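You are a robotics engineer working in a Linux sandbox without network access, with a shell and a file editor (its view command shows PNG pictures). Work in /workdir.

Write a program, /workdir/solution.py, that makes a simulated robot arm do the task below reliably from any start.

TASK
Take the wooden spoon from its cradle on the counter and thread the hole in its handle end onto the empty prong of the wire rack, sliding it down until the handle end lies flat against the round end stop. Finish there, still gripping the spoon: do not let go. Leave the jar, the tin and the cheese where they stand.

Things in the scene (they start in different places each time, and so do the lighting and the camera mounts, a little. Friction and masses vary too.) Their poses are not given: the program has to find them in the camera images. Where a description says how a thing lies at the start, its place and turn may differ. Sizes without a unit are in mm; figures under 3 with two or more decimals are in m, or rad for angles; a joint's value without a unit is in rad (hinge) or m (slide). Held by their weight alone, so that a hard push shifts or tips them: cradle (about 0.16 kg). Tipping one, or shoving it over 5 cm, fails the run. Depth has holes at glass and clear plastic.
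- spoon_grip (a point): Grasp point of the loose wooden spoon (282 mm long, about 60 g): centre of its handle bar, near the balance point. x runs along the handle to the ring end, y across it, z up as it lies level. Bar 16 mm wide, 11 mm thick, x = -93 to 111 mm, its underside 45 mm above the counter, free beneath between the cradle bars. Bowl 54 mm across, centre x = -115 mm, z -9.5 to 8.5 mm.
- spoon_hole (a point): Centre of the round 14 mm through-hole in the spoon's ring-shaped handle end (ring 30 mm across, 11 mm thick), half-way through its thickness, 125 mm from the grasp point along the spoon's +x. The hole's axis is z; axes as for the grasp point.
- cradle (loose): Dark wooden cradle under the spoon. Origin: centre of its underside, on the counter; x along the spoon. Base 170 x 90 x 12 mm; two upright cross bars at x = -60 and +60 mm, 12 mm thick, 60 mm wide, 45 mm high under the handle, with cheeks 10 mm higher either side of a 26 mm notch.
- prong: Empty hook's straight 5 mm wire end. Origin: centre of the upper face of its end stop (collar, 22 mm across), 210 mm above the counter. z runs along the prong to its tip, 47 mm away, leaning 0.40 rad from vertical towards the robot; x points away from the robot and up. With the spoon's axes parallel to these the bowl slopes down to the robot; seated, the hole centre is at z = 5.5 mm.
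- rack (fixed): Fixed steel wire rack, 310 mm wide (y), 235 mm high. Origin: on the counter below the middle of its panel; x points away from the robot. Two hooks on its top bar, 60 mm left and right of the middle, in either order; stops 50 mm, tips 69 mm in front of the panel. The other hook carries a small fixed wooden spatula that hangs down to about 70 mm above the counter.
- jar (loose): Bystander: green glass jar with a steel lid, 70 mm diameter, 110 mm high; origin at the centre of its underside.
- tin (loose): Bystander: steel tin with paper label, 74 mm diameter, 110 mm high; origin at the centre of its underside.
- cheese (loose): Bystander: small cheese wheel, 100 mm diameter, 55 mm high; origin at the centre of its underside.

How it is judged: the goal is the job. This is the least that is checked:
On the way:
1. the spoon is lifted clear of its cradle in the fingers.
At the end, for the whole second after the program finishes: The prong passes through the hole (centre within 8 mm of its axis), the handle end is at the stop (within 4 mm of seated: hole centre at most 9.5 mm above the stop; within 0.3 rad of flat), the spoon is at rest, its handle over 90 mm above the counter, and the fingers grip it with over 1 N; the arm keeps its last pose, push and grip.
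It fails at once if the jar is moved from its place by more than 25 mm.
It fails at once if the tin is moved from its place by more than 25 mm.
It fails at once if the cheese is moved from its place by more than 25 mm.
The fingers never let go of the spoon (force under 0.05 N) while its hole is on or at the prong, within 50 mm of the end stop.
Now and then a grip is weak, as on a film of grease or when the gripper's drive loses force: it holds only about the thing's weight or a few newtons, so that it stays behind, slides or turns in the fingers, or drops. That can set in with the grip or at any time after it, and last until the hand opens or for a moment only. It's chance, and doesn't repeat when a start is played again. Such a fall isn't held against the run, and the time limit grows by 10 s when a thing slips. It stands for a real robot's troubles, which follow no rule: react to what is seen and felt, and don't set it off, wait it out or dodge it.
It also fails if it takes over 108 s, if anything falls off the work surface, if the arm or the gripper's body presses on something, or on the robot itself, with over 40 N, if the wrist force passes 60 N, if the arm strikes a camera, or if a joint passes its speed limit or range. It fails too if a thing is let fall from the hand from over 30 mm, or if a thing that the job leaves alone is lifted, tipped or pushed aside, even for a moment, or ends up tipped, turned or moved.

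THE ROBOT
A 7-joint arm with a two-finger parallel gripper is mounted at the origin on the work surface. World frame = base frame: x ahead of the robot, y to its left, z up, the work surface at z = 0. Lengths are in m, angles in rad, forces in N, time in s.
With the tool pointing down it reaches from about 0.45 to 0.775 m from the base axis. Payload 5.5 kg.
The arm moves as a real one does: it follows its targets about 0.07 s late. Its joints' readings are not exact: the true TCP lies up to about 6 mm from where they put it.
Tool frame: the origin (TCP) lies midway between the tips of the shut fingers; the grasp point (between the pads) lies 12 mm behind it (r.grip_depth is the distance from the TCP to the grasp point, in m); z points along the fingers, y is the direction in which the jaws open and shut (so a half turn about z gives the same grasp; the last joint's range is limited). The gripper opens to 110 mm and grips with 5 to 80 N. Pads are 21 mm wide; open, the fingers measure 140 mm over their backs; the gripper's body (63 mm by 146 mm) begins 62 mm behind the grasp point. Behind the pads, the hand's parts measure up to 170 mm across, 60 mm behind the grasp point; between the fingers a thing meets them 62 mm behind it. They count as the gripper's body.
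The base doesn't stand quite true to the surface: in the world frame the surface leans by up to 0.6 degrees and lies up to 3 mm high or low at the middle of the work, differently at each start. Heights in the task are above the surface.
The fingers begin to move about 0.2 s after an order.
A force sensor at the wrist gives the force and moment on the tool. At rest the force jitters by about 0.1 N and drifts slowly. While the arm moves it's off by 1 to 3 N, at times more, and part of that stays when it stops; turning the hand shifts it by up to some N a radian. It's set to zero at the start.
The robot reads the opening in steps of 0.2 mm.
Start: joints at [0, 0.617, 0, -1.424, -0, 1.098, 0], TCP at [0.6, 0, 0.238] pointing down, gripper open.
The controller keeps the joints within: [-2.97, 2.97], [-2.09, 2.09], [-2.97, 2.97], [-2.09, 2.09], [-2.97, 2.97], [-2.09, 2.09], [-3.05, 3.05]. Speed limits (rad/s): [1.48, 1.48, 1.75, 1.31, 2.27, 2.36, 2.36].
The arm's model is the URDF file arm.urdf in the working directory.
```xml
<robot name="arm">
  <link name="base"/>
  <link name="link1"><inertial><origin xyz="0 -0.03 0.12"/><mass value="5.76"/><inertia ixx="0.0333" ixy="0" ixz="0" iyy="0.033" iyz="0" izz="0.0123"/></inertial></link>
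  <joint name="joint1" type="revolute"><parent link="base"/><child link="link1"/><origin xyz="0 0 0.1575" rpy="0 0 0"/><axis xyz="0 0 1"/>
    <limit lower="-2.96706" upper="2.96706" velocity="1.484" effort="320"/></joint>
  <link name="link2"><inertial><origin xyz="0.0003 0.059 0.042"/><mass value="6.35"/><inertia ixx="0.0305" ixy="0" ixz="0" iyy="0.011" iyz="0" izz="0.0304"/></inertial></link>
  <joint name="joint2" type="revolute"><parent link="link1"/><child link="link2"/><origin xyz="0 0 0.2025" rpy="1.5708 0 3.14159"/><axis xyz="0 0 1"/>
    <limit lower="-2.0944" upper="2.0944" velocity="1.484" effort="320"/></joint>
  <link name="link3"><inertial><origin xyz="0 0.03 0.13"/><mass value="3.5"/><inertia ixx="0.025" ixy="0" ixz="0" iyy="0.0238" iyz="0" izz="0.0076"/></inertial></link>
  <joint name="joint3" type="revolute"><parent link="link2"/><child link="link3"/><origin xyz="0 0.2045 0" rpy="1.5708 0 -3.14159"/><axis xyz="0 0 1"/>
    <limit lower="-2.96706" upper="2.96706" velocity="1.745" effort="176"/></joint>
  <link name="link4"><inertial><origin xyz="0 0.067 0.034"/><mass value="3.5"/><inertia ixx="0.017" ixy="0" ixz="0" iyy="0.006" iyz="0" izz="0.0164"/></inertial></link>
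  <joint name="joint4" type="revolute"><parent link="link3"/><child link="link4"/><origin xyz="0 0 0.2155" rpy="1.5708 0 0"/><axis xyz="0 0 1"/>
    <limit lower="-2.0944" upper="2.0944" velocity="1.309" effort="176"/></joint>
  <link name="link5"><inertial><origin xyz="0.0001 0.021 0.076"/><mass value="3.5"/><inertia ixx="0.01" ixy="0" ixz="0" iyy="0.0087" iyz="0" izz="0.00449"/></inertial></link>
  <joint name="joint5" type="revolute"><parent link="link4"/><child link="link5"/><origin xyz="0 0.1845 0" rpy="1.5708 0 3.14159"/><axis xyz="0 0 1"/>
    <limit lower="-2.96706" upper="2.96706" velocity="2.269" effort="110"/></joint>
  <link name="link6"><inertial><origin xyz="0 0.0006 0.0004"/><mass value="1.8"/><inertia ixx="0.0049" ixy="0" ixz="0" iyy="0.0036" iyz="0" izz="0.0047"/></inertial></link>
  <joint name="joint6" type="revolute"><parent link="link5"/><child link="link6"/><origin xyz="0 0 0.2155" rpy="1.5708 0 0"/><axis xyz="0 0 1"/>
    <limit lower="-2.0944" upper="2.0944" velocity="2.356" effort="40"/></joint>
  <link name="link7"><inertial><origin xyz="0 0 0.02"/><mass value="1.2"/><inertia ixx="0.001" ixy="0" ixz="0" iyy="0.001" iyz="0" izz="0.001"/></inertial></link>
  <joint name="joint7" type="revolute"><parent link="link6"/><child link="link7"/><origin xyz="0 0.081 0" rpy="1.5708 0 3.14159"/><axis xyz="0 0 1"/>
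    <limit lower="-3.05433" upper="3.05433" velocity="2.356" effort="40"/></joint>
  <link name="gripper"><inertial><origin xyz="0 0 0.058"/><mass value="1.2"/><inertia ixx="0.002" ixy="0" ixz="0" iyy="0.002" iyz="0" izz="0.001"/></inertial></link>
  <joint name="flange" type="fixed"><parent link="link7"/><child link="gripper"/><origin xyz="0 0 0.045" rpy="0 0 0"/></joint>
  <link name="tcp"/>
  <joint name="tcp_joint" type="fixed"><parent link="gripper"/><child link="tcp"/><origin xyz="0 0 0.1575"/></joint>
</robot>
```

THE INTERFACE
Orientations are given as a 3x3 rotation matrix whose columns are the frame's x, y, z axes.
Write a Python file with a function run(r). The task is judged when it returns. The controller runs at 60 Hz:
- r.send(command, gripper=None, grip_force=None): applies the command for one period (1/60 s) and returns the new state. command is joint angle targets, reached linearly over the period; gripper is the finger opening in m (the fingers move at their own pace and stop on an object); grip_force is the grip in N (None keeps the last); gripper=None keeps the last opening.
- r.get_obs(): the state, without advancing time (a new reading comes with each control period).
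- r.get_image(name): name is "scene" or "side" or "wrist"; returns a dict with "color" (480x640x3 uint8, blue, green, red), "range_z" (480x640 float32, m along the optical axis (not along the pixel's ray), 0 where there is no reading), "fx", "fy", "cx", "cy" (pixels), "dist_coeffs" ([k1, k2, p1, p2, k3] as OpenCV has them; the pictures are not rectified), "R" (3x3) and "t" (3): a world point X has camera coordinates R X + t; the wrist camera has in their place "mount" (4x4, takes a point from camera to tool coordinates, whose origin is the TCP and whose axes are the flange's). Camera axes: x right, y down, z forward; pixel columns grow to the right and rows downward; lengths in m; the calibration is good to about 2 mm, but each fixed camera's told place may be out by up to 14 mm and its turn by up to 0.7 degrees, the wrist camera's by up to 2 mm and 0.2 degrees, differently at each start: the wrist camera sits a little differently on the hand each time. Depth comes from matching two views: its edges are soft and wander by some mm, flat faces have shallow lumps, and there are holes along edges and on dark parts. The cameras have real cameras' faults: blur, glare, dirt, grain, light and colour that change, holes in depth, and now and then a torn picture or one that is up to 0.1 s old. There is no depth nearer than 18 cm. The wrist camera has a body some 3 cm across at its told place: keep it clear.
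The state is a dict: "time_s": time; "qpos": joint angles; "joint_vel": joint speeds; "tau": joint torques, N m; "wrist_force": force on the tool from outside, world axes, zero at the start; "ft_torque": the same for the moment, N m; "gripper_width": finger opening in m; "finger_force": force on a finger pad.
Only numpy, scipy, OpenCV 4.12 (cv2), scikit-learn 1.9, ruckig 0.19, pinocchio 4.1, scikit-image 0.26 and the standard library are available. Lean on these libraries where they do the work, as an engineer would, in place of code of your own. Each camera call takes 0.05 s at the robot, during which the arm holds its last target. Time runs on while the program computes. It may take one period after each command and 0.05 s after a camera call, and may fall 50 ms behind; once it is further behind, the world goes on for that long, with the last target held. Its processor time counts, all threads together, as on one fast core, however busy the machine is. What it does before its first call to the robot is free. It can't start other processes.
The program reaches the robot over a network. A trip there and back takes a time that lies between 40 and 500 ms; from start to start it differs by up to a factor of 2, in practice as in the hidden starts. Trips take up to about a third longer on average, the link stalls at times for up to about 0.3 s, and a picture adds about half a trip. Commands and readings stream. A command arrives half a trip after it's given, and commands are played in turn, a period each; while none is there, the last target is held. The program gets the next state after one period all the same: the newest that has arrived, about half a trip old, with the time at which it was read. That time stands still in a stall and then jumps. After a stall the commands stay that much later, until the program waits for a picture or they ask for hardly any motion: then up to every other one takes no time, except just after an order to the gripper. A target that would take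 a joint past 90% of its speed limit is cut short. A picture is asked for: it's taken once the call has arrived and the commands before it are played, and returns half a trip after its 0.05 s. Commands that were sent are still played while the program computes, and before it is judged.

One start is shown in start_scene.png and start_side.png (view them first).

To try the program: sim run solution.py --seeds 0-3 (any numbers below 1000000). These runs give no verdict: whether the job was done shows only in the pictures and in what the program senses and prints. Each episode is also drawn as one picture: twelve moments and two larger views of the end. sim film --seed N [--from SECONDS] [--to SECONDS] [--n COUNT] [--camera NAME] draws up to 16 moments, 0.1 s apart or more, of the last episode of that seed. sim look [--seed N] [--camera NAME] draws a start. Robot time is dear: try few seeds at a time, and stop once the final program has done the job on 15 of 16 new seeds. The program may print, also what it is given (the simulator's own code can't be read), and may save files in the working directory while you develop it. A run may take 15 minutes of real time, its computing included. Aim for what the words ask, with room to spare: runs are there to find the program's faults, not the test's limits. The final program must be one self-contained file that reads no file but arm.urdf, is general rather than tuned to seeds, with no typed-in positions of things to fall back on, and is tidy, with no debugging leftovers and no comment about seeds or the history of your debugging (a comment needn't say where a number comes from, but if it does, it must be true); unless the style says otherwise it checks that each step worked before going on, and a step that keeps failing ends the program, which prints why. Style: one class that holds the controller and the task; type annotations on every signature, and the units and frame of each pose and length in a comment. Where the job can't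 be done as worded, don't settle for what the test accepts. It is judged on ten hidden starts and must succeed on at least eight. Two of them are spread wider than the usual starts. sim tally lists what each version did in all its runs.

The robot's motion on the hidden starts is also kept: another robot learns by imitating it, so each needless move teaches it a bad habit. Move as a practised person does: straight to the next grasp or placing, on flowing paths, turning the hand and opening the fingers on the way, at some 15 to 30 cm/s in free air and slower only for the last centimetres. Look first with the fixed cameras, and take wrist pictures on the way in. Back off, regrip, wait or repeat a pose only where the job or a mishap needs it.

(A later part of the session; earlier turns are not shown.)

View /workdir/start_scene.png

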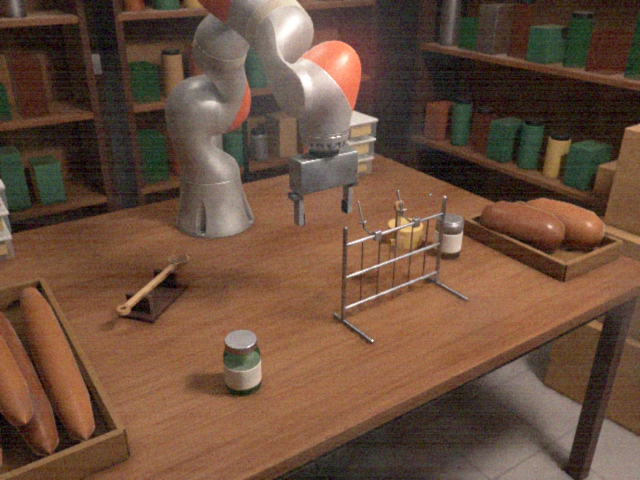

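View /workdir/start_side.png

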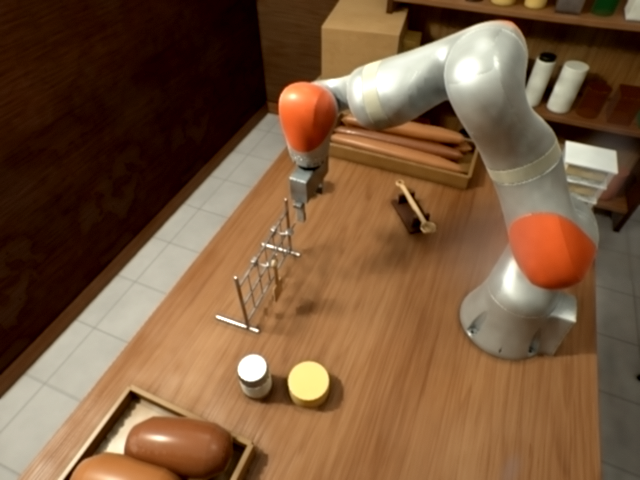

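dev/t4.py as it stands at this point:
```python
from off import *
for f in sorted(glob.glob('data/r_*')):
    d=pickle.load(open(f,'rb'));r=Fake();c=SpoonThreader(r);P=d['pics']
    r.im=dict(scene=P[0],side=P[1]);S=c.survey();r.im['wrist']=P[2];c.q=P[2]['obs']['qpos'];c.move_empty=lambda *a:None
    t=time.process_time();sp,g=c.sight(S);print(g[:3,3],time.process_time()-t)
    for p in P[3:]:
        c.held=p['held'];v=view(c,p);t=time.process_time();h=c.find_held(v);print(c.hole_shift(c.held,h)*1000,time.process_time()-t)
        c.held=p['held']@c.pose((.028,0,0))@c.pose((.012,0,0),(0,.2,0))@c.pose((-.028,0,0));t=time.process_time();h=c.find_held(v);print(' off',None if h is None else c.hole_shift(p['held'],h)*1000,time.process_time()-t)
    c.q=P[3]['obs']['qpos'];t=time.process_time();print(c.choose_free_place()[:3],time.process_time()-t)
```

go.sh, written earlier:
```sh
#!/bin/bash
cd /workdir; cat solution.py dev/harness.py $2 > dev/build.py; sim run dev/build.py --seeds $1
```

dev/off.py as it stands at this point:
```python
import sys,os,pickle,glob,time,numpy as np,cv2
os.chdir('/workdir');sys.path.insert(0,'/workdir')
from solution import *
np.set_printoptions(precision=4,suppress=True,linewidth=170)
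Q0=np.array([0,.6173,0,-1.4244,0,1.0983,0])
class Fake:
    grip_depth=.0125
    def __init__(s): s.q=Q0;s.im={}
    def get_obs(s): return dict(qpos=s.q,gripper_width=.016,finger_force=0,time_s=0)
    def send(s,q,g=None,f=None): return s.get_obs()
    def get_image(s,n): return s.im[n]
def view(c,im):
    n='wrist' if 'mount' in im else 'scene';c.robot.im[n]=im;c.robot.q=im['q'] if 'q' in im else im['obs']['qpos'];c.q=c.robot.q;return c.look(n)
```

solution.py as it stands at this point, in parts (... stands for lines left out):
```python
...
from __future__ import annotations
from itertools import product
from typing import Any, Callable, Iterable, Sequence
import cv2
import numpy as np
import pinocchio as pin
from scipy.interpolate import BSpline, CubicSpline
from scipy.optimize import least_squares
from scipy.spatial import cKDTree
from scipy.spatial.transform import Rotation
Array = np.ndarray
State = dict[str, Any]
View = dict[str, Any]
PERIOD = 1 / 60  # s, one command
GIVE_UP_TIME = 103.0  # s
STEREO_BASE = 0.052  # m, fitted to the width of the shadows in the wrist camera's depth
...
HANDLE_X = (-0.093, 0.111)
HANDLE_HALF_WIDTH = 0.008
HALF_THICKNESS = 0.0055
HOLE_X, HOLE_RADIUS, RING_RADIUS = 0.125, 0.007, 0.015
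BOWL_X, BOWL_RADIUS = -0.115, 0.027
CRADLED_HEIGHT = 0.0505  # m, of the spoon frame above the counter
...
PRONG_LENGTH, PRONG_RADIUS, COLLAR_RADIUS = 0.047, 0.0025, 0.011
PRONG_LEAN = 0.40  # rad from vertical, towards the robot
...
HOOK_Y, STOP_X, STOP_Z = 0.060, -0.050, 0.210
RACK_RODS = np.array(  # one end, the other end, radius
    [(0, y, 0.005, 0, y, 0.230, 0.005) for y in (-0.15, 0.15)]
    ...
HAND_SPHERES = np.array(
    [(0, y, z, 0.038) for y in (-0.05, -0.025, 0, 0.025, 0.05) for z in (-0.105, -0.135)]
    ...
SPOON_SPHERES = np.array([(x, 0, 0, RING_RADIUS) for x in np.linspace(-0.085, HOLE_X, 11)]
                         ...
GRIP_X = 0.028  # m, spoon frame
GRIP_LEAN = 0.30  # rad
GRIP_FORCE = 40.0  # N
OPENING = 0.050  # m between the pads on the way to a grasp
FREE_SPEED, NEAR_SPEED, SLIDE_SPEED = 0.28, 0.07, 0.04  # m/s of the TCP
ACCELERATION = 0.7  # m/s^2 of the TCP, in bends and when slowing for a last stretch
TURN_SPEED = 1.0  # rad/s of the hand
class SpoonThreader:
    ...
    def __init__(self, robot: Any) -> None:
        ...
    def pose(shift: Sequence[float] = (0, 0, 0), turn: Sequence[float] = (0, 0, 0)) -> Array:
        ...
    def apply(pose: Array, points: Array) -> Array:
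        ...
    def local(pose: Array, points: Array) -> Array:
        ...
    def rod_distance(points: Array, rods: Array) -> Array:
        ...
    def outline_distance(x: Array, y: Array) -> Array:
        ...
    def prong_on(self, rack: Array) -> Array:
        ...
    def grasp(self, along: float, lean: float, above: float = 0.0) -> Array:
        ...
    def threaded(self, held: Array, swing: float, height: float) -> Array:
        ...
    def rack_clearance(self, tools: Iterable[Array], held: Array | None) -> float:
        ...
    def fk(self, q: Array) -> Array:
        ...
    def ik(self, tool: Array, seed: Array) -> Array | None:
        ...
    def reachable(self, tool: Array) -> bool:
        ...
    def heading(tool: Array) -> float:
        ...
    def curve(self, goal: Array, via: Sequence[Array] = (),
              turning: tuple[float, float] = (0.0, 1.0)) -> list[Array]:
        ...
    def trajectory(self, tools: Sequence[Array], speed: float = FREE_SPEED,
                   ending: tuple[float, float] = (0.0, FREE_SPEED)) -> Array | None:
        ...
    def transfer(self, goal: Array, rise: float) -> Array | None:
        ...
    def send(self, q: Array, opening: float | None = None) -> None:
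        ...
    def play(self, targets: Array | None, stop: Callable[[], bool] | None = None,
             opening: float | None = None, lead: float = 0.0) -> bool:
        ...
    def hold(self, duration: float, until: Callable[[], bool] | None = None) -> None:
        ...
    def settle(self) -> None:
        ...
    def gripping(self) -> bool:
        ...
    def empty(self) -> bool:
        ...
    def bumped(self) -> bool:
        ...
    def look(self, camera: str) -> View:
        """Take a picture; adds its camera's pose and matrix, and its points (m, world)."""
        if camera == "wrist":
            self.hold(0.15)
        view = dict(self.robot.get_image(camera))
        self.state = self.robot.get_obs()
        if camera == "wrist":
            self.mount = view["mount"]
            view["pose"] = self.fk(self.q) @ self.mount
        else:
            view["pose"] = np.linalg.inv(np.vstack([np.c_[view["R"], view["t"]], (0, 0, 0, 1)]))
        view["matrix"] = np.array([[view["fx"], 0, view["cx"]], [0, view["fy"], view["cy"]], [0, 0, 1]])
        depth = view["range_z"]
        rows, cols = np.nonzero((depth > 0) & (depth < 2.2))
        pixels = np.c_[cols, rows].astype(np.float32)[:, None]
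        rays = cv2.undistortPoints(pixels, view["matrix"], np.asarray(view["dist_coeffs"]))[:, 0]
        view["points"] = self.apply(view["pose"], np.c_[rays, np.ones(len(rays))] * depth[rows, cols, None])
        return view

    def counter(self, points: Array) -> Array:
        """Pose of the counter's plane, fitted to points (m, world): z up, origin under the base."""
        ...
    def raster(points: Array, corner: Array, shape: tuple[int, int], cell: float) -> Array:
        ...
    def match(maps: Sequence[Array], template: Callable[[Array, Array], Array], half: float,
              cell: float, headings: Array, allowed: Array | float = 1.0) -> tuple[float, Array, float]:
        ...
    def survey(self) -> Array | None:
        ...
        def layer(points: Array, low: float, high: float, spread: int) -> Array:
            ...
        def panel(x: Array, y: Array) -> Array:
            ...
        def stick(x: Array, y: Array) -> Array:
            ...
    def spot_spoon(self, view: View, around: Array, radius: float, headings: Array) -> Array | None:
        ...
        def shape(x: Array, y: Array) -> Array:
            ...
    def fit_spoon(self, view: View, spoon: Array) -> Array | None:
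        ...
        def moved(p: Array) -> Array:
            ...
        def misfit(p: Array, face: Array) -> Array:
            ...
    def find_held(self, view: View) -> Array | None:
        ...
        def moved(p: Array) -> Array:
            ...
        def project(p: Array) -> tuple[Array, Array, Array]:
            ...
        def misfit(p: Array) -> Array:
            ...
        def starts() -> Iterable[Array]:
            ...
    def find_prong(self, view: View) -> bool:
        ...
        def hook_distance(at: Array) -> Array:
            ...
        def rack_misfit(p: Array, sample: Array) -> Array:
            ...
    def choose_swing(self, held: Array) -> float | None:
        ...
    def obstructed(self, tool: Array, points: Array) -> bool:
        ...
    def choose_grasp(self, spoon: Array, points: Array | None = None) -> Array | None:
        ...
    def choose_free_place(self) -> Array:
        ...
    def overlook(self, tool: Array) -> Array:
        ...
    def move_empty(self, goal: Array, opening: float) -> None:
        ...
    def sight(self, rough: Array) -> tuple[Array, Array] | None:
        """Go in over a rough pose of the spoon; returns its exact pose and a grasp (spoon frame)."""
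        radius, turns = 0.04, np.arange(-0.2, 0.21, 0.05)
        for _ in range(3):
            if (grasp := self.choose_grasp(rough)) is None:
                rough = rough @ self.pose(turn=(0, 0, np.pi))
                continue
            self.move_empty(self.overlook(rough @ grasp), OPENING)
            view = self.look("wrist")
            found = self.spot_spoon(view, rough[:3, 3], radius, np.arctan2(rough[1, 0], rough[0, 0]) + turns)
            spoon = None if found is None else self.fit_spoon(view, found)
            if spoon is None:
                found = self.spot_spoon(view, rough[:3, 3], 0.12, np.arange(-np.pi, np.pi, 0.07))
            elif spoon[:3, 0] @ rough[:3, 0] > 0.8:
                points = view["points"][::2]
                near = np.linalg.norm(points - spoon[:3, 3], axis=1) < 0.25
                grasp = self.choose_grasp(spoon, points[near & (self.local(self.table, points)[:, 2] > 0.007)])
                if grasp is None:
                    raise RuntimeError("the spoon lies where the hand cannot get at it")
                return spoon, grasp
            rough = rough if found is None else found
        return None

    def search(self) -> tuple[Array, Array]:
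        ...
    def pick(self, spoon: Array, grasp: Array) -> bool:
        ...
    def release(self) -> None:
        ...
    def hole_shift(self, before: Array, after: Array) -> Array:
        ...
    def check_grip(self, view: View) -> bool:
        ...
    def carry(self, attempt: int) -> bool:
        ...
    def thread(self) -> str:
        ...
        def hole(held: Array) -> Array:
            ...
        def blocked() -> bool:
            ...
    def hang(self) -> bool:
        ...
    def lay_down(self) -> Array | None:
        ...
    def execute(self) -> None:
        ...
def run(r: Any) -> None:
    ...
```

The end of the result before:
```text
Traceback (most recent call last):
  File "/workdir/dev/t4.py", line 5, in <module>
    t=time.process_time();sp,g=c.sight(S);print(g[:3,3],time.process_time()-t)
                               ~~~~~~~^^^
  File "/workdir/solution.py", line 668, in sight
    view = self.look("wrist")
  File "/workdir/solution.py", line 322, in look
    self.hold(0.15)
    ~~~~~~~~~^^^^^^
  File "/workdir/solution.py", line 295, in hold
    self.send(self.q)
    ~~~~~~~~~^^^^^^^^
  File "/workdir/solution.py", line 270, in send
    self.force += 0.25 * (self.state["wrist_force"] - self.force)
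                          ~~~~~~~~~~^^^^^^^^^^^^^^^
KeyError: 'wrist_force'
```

```bash
cd /workdir/dev; sed -i 's/finger_force=0,/finger_force=0,wrist_force=np.zeros(3),/' off.py; OMP_NUM_THREADS=1 python t4.py
```

```text
[ 0.0243  0.     -0.0049] 0.1680997230000001
[-0.1986 -0.8135  1.0436] 0.01970847099999995
 off [-0.1986 -0.8135  1.0436] 0.025762988000000098
[ 0.0515 -0.7901  0.9902] 0.016379399000000072
 off [ 0.0515 -0.7901  0.9902] 0.024156312999999985
[ 0.2691 -0.8276  4.1812] 0.01276639200000007
 off [ 0.2691 -0.8276  4.1812] 0.02321045899999996
[[-0.3542 -0.9352  0.0008  0.3   ]
 [ 0.9352 -0.3542 -0.0041  0.27  ]
 [ 0.0041 -0.0007  1.      0.0143]] 0.30604616399999984
[ 0.0243  0.     -0.0119] 0.1358757800000001
[ 0.0414 -0.0564  1.8475] 0.015576245999999738
 off [ 0.0414 -0.0564  1.8475] 0.021293914999999775
[ 0.0224 -0.0654  1.5947] 0.011253454999999857
 off [ 0.0224 -0.0654  1.5947] 0.02880972100000001
[ 0.1732 -0.2368  4.7801] 0.02705452599999969
 off [ 0.1732 -0.2368  4.7801] 0.03250754299999992
[[ 0.1255 -0.992  -0.0143  0.4798]
 [ 0.9921  0.1255 -0.001   0.12  ]
 [ 0.0027 -0.0141  0.9999  0.0063]] 0.16389702600000033
```

```bash
cd /workdir/dev; cat > t5.py <<'E'
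from off import *
for f in sorted(glob.glob('data/r_*')):
    d=pickle.load(open(f,'rb'));r=Fake();c=SpoonThreader(r);P=d['pics']
    r.im=dict(scene=P[0],side=P[1]);S=c.survey();r.im['wrist']=P[2];c.q=P[2]['obs']['qpos'];c.move_empty=lambda *a:None
    sp,g=c.sight(S);v=c.look('wrist');at=c.local(sp@c.grasp(.028,.3),v['points'][::2])
    fingers = (np.abs(at[:, 0]) < 0.013) & (np.abs(np.abs(at[:, 1]) - 0.028) < 0.015) & (at[:, 2] < 0.002)
    print(c.local(sp,v['points'][::2][fingers])*1000)
E
python t5.py
```

```text
[[ 40.2702  28.9159  -2.7141]
 [ 39.0806  27.8252  -4.5108]
 [ 38.2723  26.0273  -5.7646]
 [ 40.6716  23.2159  -2.2965]
 [ 39.9493  20.7723  -3.4428]
 [ 39.9321  18.8802  -3.5272]
 [ 38.0937  17.7488  -6.2865]
 [ 35.8069  15.9648  -9.7307]
 [ 37.9265 -16.916   -6.461 ]
 [ 37.8794 -18.2127  -6.5703]
 [ 36.4888 -20.3947  -8.6878]
 [ 37.5885 -32.498   -7.4391]
 [ 34.695  -27.8549 -10.3958]
 [ 36.4545 -28.7615  -7.8425]
 [ 37.4321 -30.4731  -6.4611]
 [ 36.5333 -31.9937  -7.826 ]]
[[ 34.7554 -21.6466 -15.6063]
 [ 36.5567 -22.7435 -13.2254]]
```

```bash
cd /workdir; python - <<'E'
s=open('solution.py').read()
def rep(a,b):
    global s
    assert s.count(a)==1,a
    s=s.replace(a,b)
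rep('''depth[rows, cols, None])
''','''depth[rows, cols, None])
        patch = np.ones((3, 3))
        spread = cv2.dilate(depth, patch) - cv2.erode(np.where(depth > 0, depth, np.float32(9)), patch)
        view["off_edges"] = spread[rows, cols] < 0.006
''')
rep('''points = view["points"][::2]''','''points = view["points"][view["off_edges"]][::2]''')
rep('''"""Take a picture; adds its camera's pose and matrix, and its points (m, world)."""''','''"""Take a picture; adds the camera's pose and matrix, and the points (m, world).

        "off_edges" marks the points that lie away from the smeared edges of the depth.
        """''')
open('solution.py','w').write(s)
E
cd dev; python t4.py | grep 0.0243; ./go.sh 0-5
```

```text
[ 0.0243  0.     -0.0119] 0.5194392510000001
[ 0.0243  0.     -0.0119] 0.5258154500000005
seed 0: ran (15.38 s, 0.53 s of it while the program computed)
  peaks (forces smoothed over 0.04 s; joint_speed as a share of its limit): {'wrist_N': 3.07, 'joint_speed': 0.52}
  printed:
      1.05 survey (array([ 0.459, -0.303,  0.05 , -0.24 , -0.   ]), array([ 0.639,  0.177,  0.   , -0.2  , -0.   ]), -0.06)
      4.16 fit_spoon [ 0.463 -0.306  0.054 -0.235  0.004]
      6.15 pick (True, array([0.028, 0.   , 0.   ]), 0.3)
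      9.82 find_held (array([ 0. , -0.7,  0.9]), 0.011)
      9.82 find_prong (True, array([0.582 , 0.1254, 0.216 ]), 0.0)
     13.85 find_held (array([ 0.4, -0. ,  1.2]), 0.019)
     13.85 thread ('seated', array([-1.1,  0. ,  1.6]), np.float64(0.0045))
    DONE
    saved r_32094_16227
seed 1: ran (14.86 s, 0.57 s of it while the program computed)
  peaks (forces smoothed over 0.04 s; joint_speed as a share of its limit): {'wrist_N': 3.05, 'joint_speed': 0.39}
  printed:
      1.07 survey (array([ 0.465, -0.309,  0.05 ,  0.11 ,  0.   ]), array([0.633, 0.051, 0.   , 0.2  , 0.   ]), -0.06)
      4.17 fit_spoon [ 0.472 -0.303  0.053  0.096 -0.003]
      6.16 pick (True, array([0.028, 0.   , 0.   ]), 0.3)
      9.25 find_held (array([0.2, 1.4, 1.1]), 0.014)
      9.25 find_prong (True, array([ 0.6065, -0.0228,  0.212 ]), 0.0)
     13.36 find_held (array([ 0.8, -0.1,  1.6]), 0.023)
     13.36 thread ('seated', array([-1.8, -0. ,  2.2]), np.float64(0.0045))
    DONE
    saved r_33231_16229
seed 2: ran (13.67 s, 0.58 s of it while the program computed)
  peaks (forces smoothed over 0.04 s; joint_speed as a share of its limit): {'wrist_N': 3.1, 'joint_speed': 0.55}
  printed:
      0.78 survey (array([ 0.483, -0.171,  0.05 , -0.31 , -0.   ]), array([ 0.699,  0.159,  0.   , -0.16 , -0.   ]), -0.06)
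      3.41 fit_spoon [ 0.5   -0.189  0.049 -0.312  0.006]
      5.28 pick (True, array([0.028, 0.   , 0.   ]), 0.3)
      8.36 find_held (array([ 0.6, -0.6,  1.3]), 0.007)
      8.36 find_prong (True, array([0.6358, 0.1045, 0.2116]), 0.0)
     12.16 find_held (array([ 0.7, -0. ,  1.7]), 0.016)
     12.16 thread ('seated', array([-1.8, -0.2,  1.5]), np.float64(0.0045))
    DONE
    saved r_34951_16227
seed 3: ran (15.87 s, 0.53 s of it while the program computed)
  peaks (forces smoothed over 0.04 s; joint_speed as a share of its limit): {'wrist_N': 8.09, 'joint_speed': 0.47}
  printed:
      1.12 survey (array([ 0.519, -0.231,  0.05 , -0.03 , -0.   ]), array([0.687, 0.045, 0.   , 0.   , 0.   ]), 0.06)
      4.04 fit_spoon [ 0.521 -0.23   0.05  -0.024  0.016]
      6.06 pick (True, array([0.028, 0.   , 0.   ]), 0.3)
      9.43 find_held (array([-0.5, -0.3,  7.7]), 0.092)
     10.25 find_held (array([-0.5, -0.3,  7.7]), 0.092)
     10.25 find_prong (True, array([0.6409, 0.1021, 0.2122]), 0.0)
     14.38 find_held (array([ 0.4, -0. ,  1. ]), 0.018)
     14.38 thread ('seated', array([-2.6,  0. ,  2.6]), np.float64(0.0045))
    DONE
    saved r_31762_16230
seed 4: ran (28.34 s, 1.0 s of it while the program computed)
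  peaks (forces smoothed over 0.04 s; joint_speed as a share of its limit): {'wrist_N': 3.78, 'joint_speed': 0.58}
  printed:
      0.81 survey (array([ 0.471, -0.333,  0.05 , -0.8  , -0.   ]), array([0.687, 0.063, 0.   , 0.   , 0.   ]), 0.06)
      4.32 fit_spoon [ 0.48  -0.334  0.056 -0.803  0.002]
      6.18 pick (True, array([0.028, 0.   , 0.   ]), 0.3)
      9.78 find_held None
     10.47 find_held (array([-2. , -0.1,  7.6]), 0.134)
     11.08 find_held None
    The spoon needs a new grip.
     16.09 lay_down [ 0.51   0.12   0.012  1.431 -0.001]
     17.87 fit_spoon [ 0.509  0.12   0.012  1.435 -0.017]
     19.70 pick (True, array([0.028 , 0.    , 0.0105]), 0.3)
     23.11 find_held (array([-0.8, -0.1, -0.1]), 0.014)
     23.11 find_prong (True, array([0.6482, 0.1241, 0.2146]), 0.0)
     26.83 find_held (array([-0.6, -0. ,  0.3]), 0.022)
     26.83 thread ('seated', array([-1.1,  0.1,  0.7]), np.float64(0.0045))
    DONE
    saved r_29242_16259
seed 5: ran (14.75 s, 0.5 s of it while the program computed)
  peaks (forces smoothed over 0.04 s; joint_speed as a share of its limit): {'wrist_N': 2.89, 'joint_speed': 0.52}
  printed:
      0.83 survey (array([ 0.453, -0.309,  0.05 , -0.24 , -0.   ]), array([ 0.663,  0.219,  0.   , -0.12 , -0.   ]), -0.06)
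      3.92 fit_spoon [ 0.455 -0.304  0.046 -0.255  0.005]
      5.84 pick (True, array([0.028, 0.   , 0.   ]), 0.3)
      9.51 find_held (array([ 0.1, -0.6,  1.6]), 0.017)
      9.51 find_prong (True, array([0.617 , 0.1685, 0.2118]), 0.0)
     13.31 find_held (array([ 0.4, -0.1,  1.6]), 0.022)
     13.31 thread ('seated', array([-1.1, -0.2,  0.9]), np.float64(0.0045))
    DONE
    saved r_31377_16245
seed 0 drawn, picture: /workdir/pics/film_15_0.png
seed 1 drawn, picture: /workdir/pics/film_15_1.png
seed 2 drawn, picture: /workdir/pics/film_15_2.png
seed 3 drawn, picture: /workdir/pics/film_15_3.png
seed 4 drawn, picture: /workdir/pics/film_15_4.png
seed 5 drawn, picture: /workdir/pics/film_15_5.png
6 run
```

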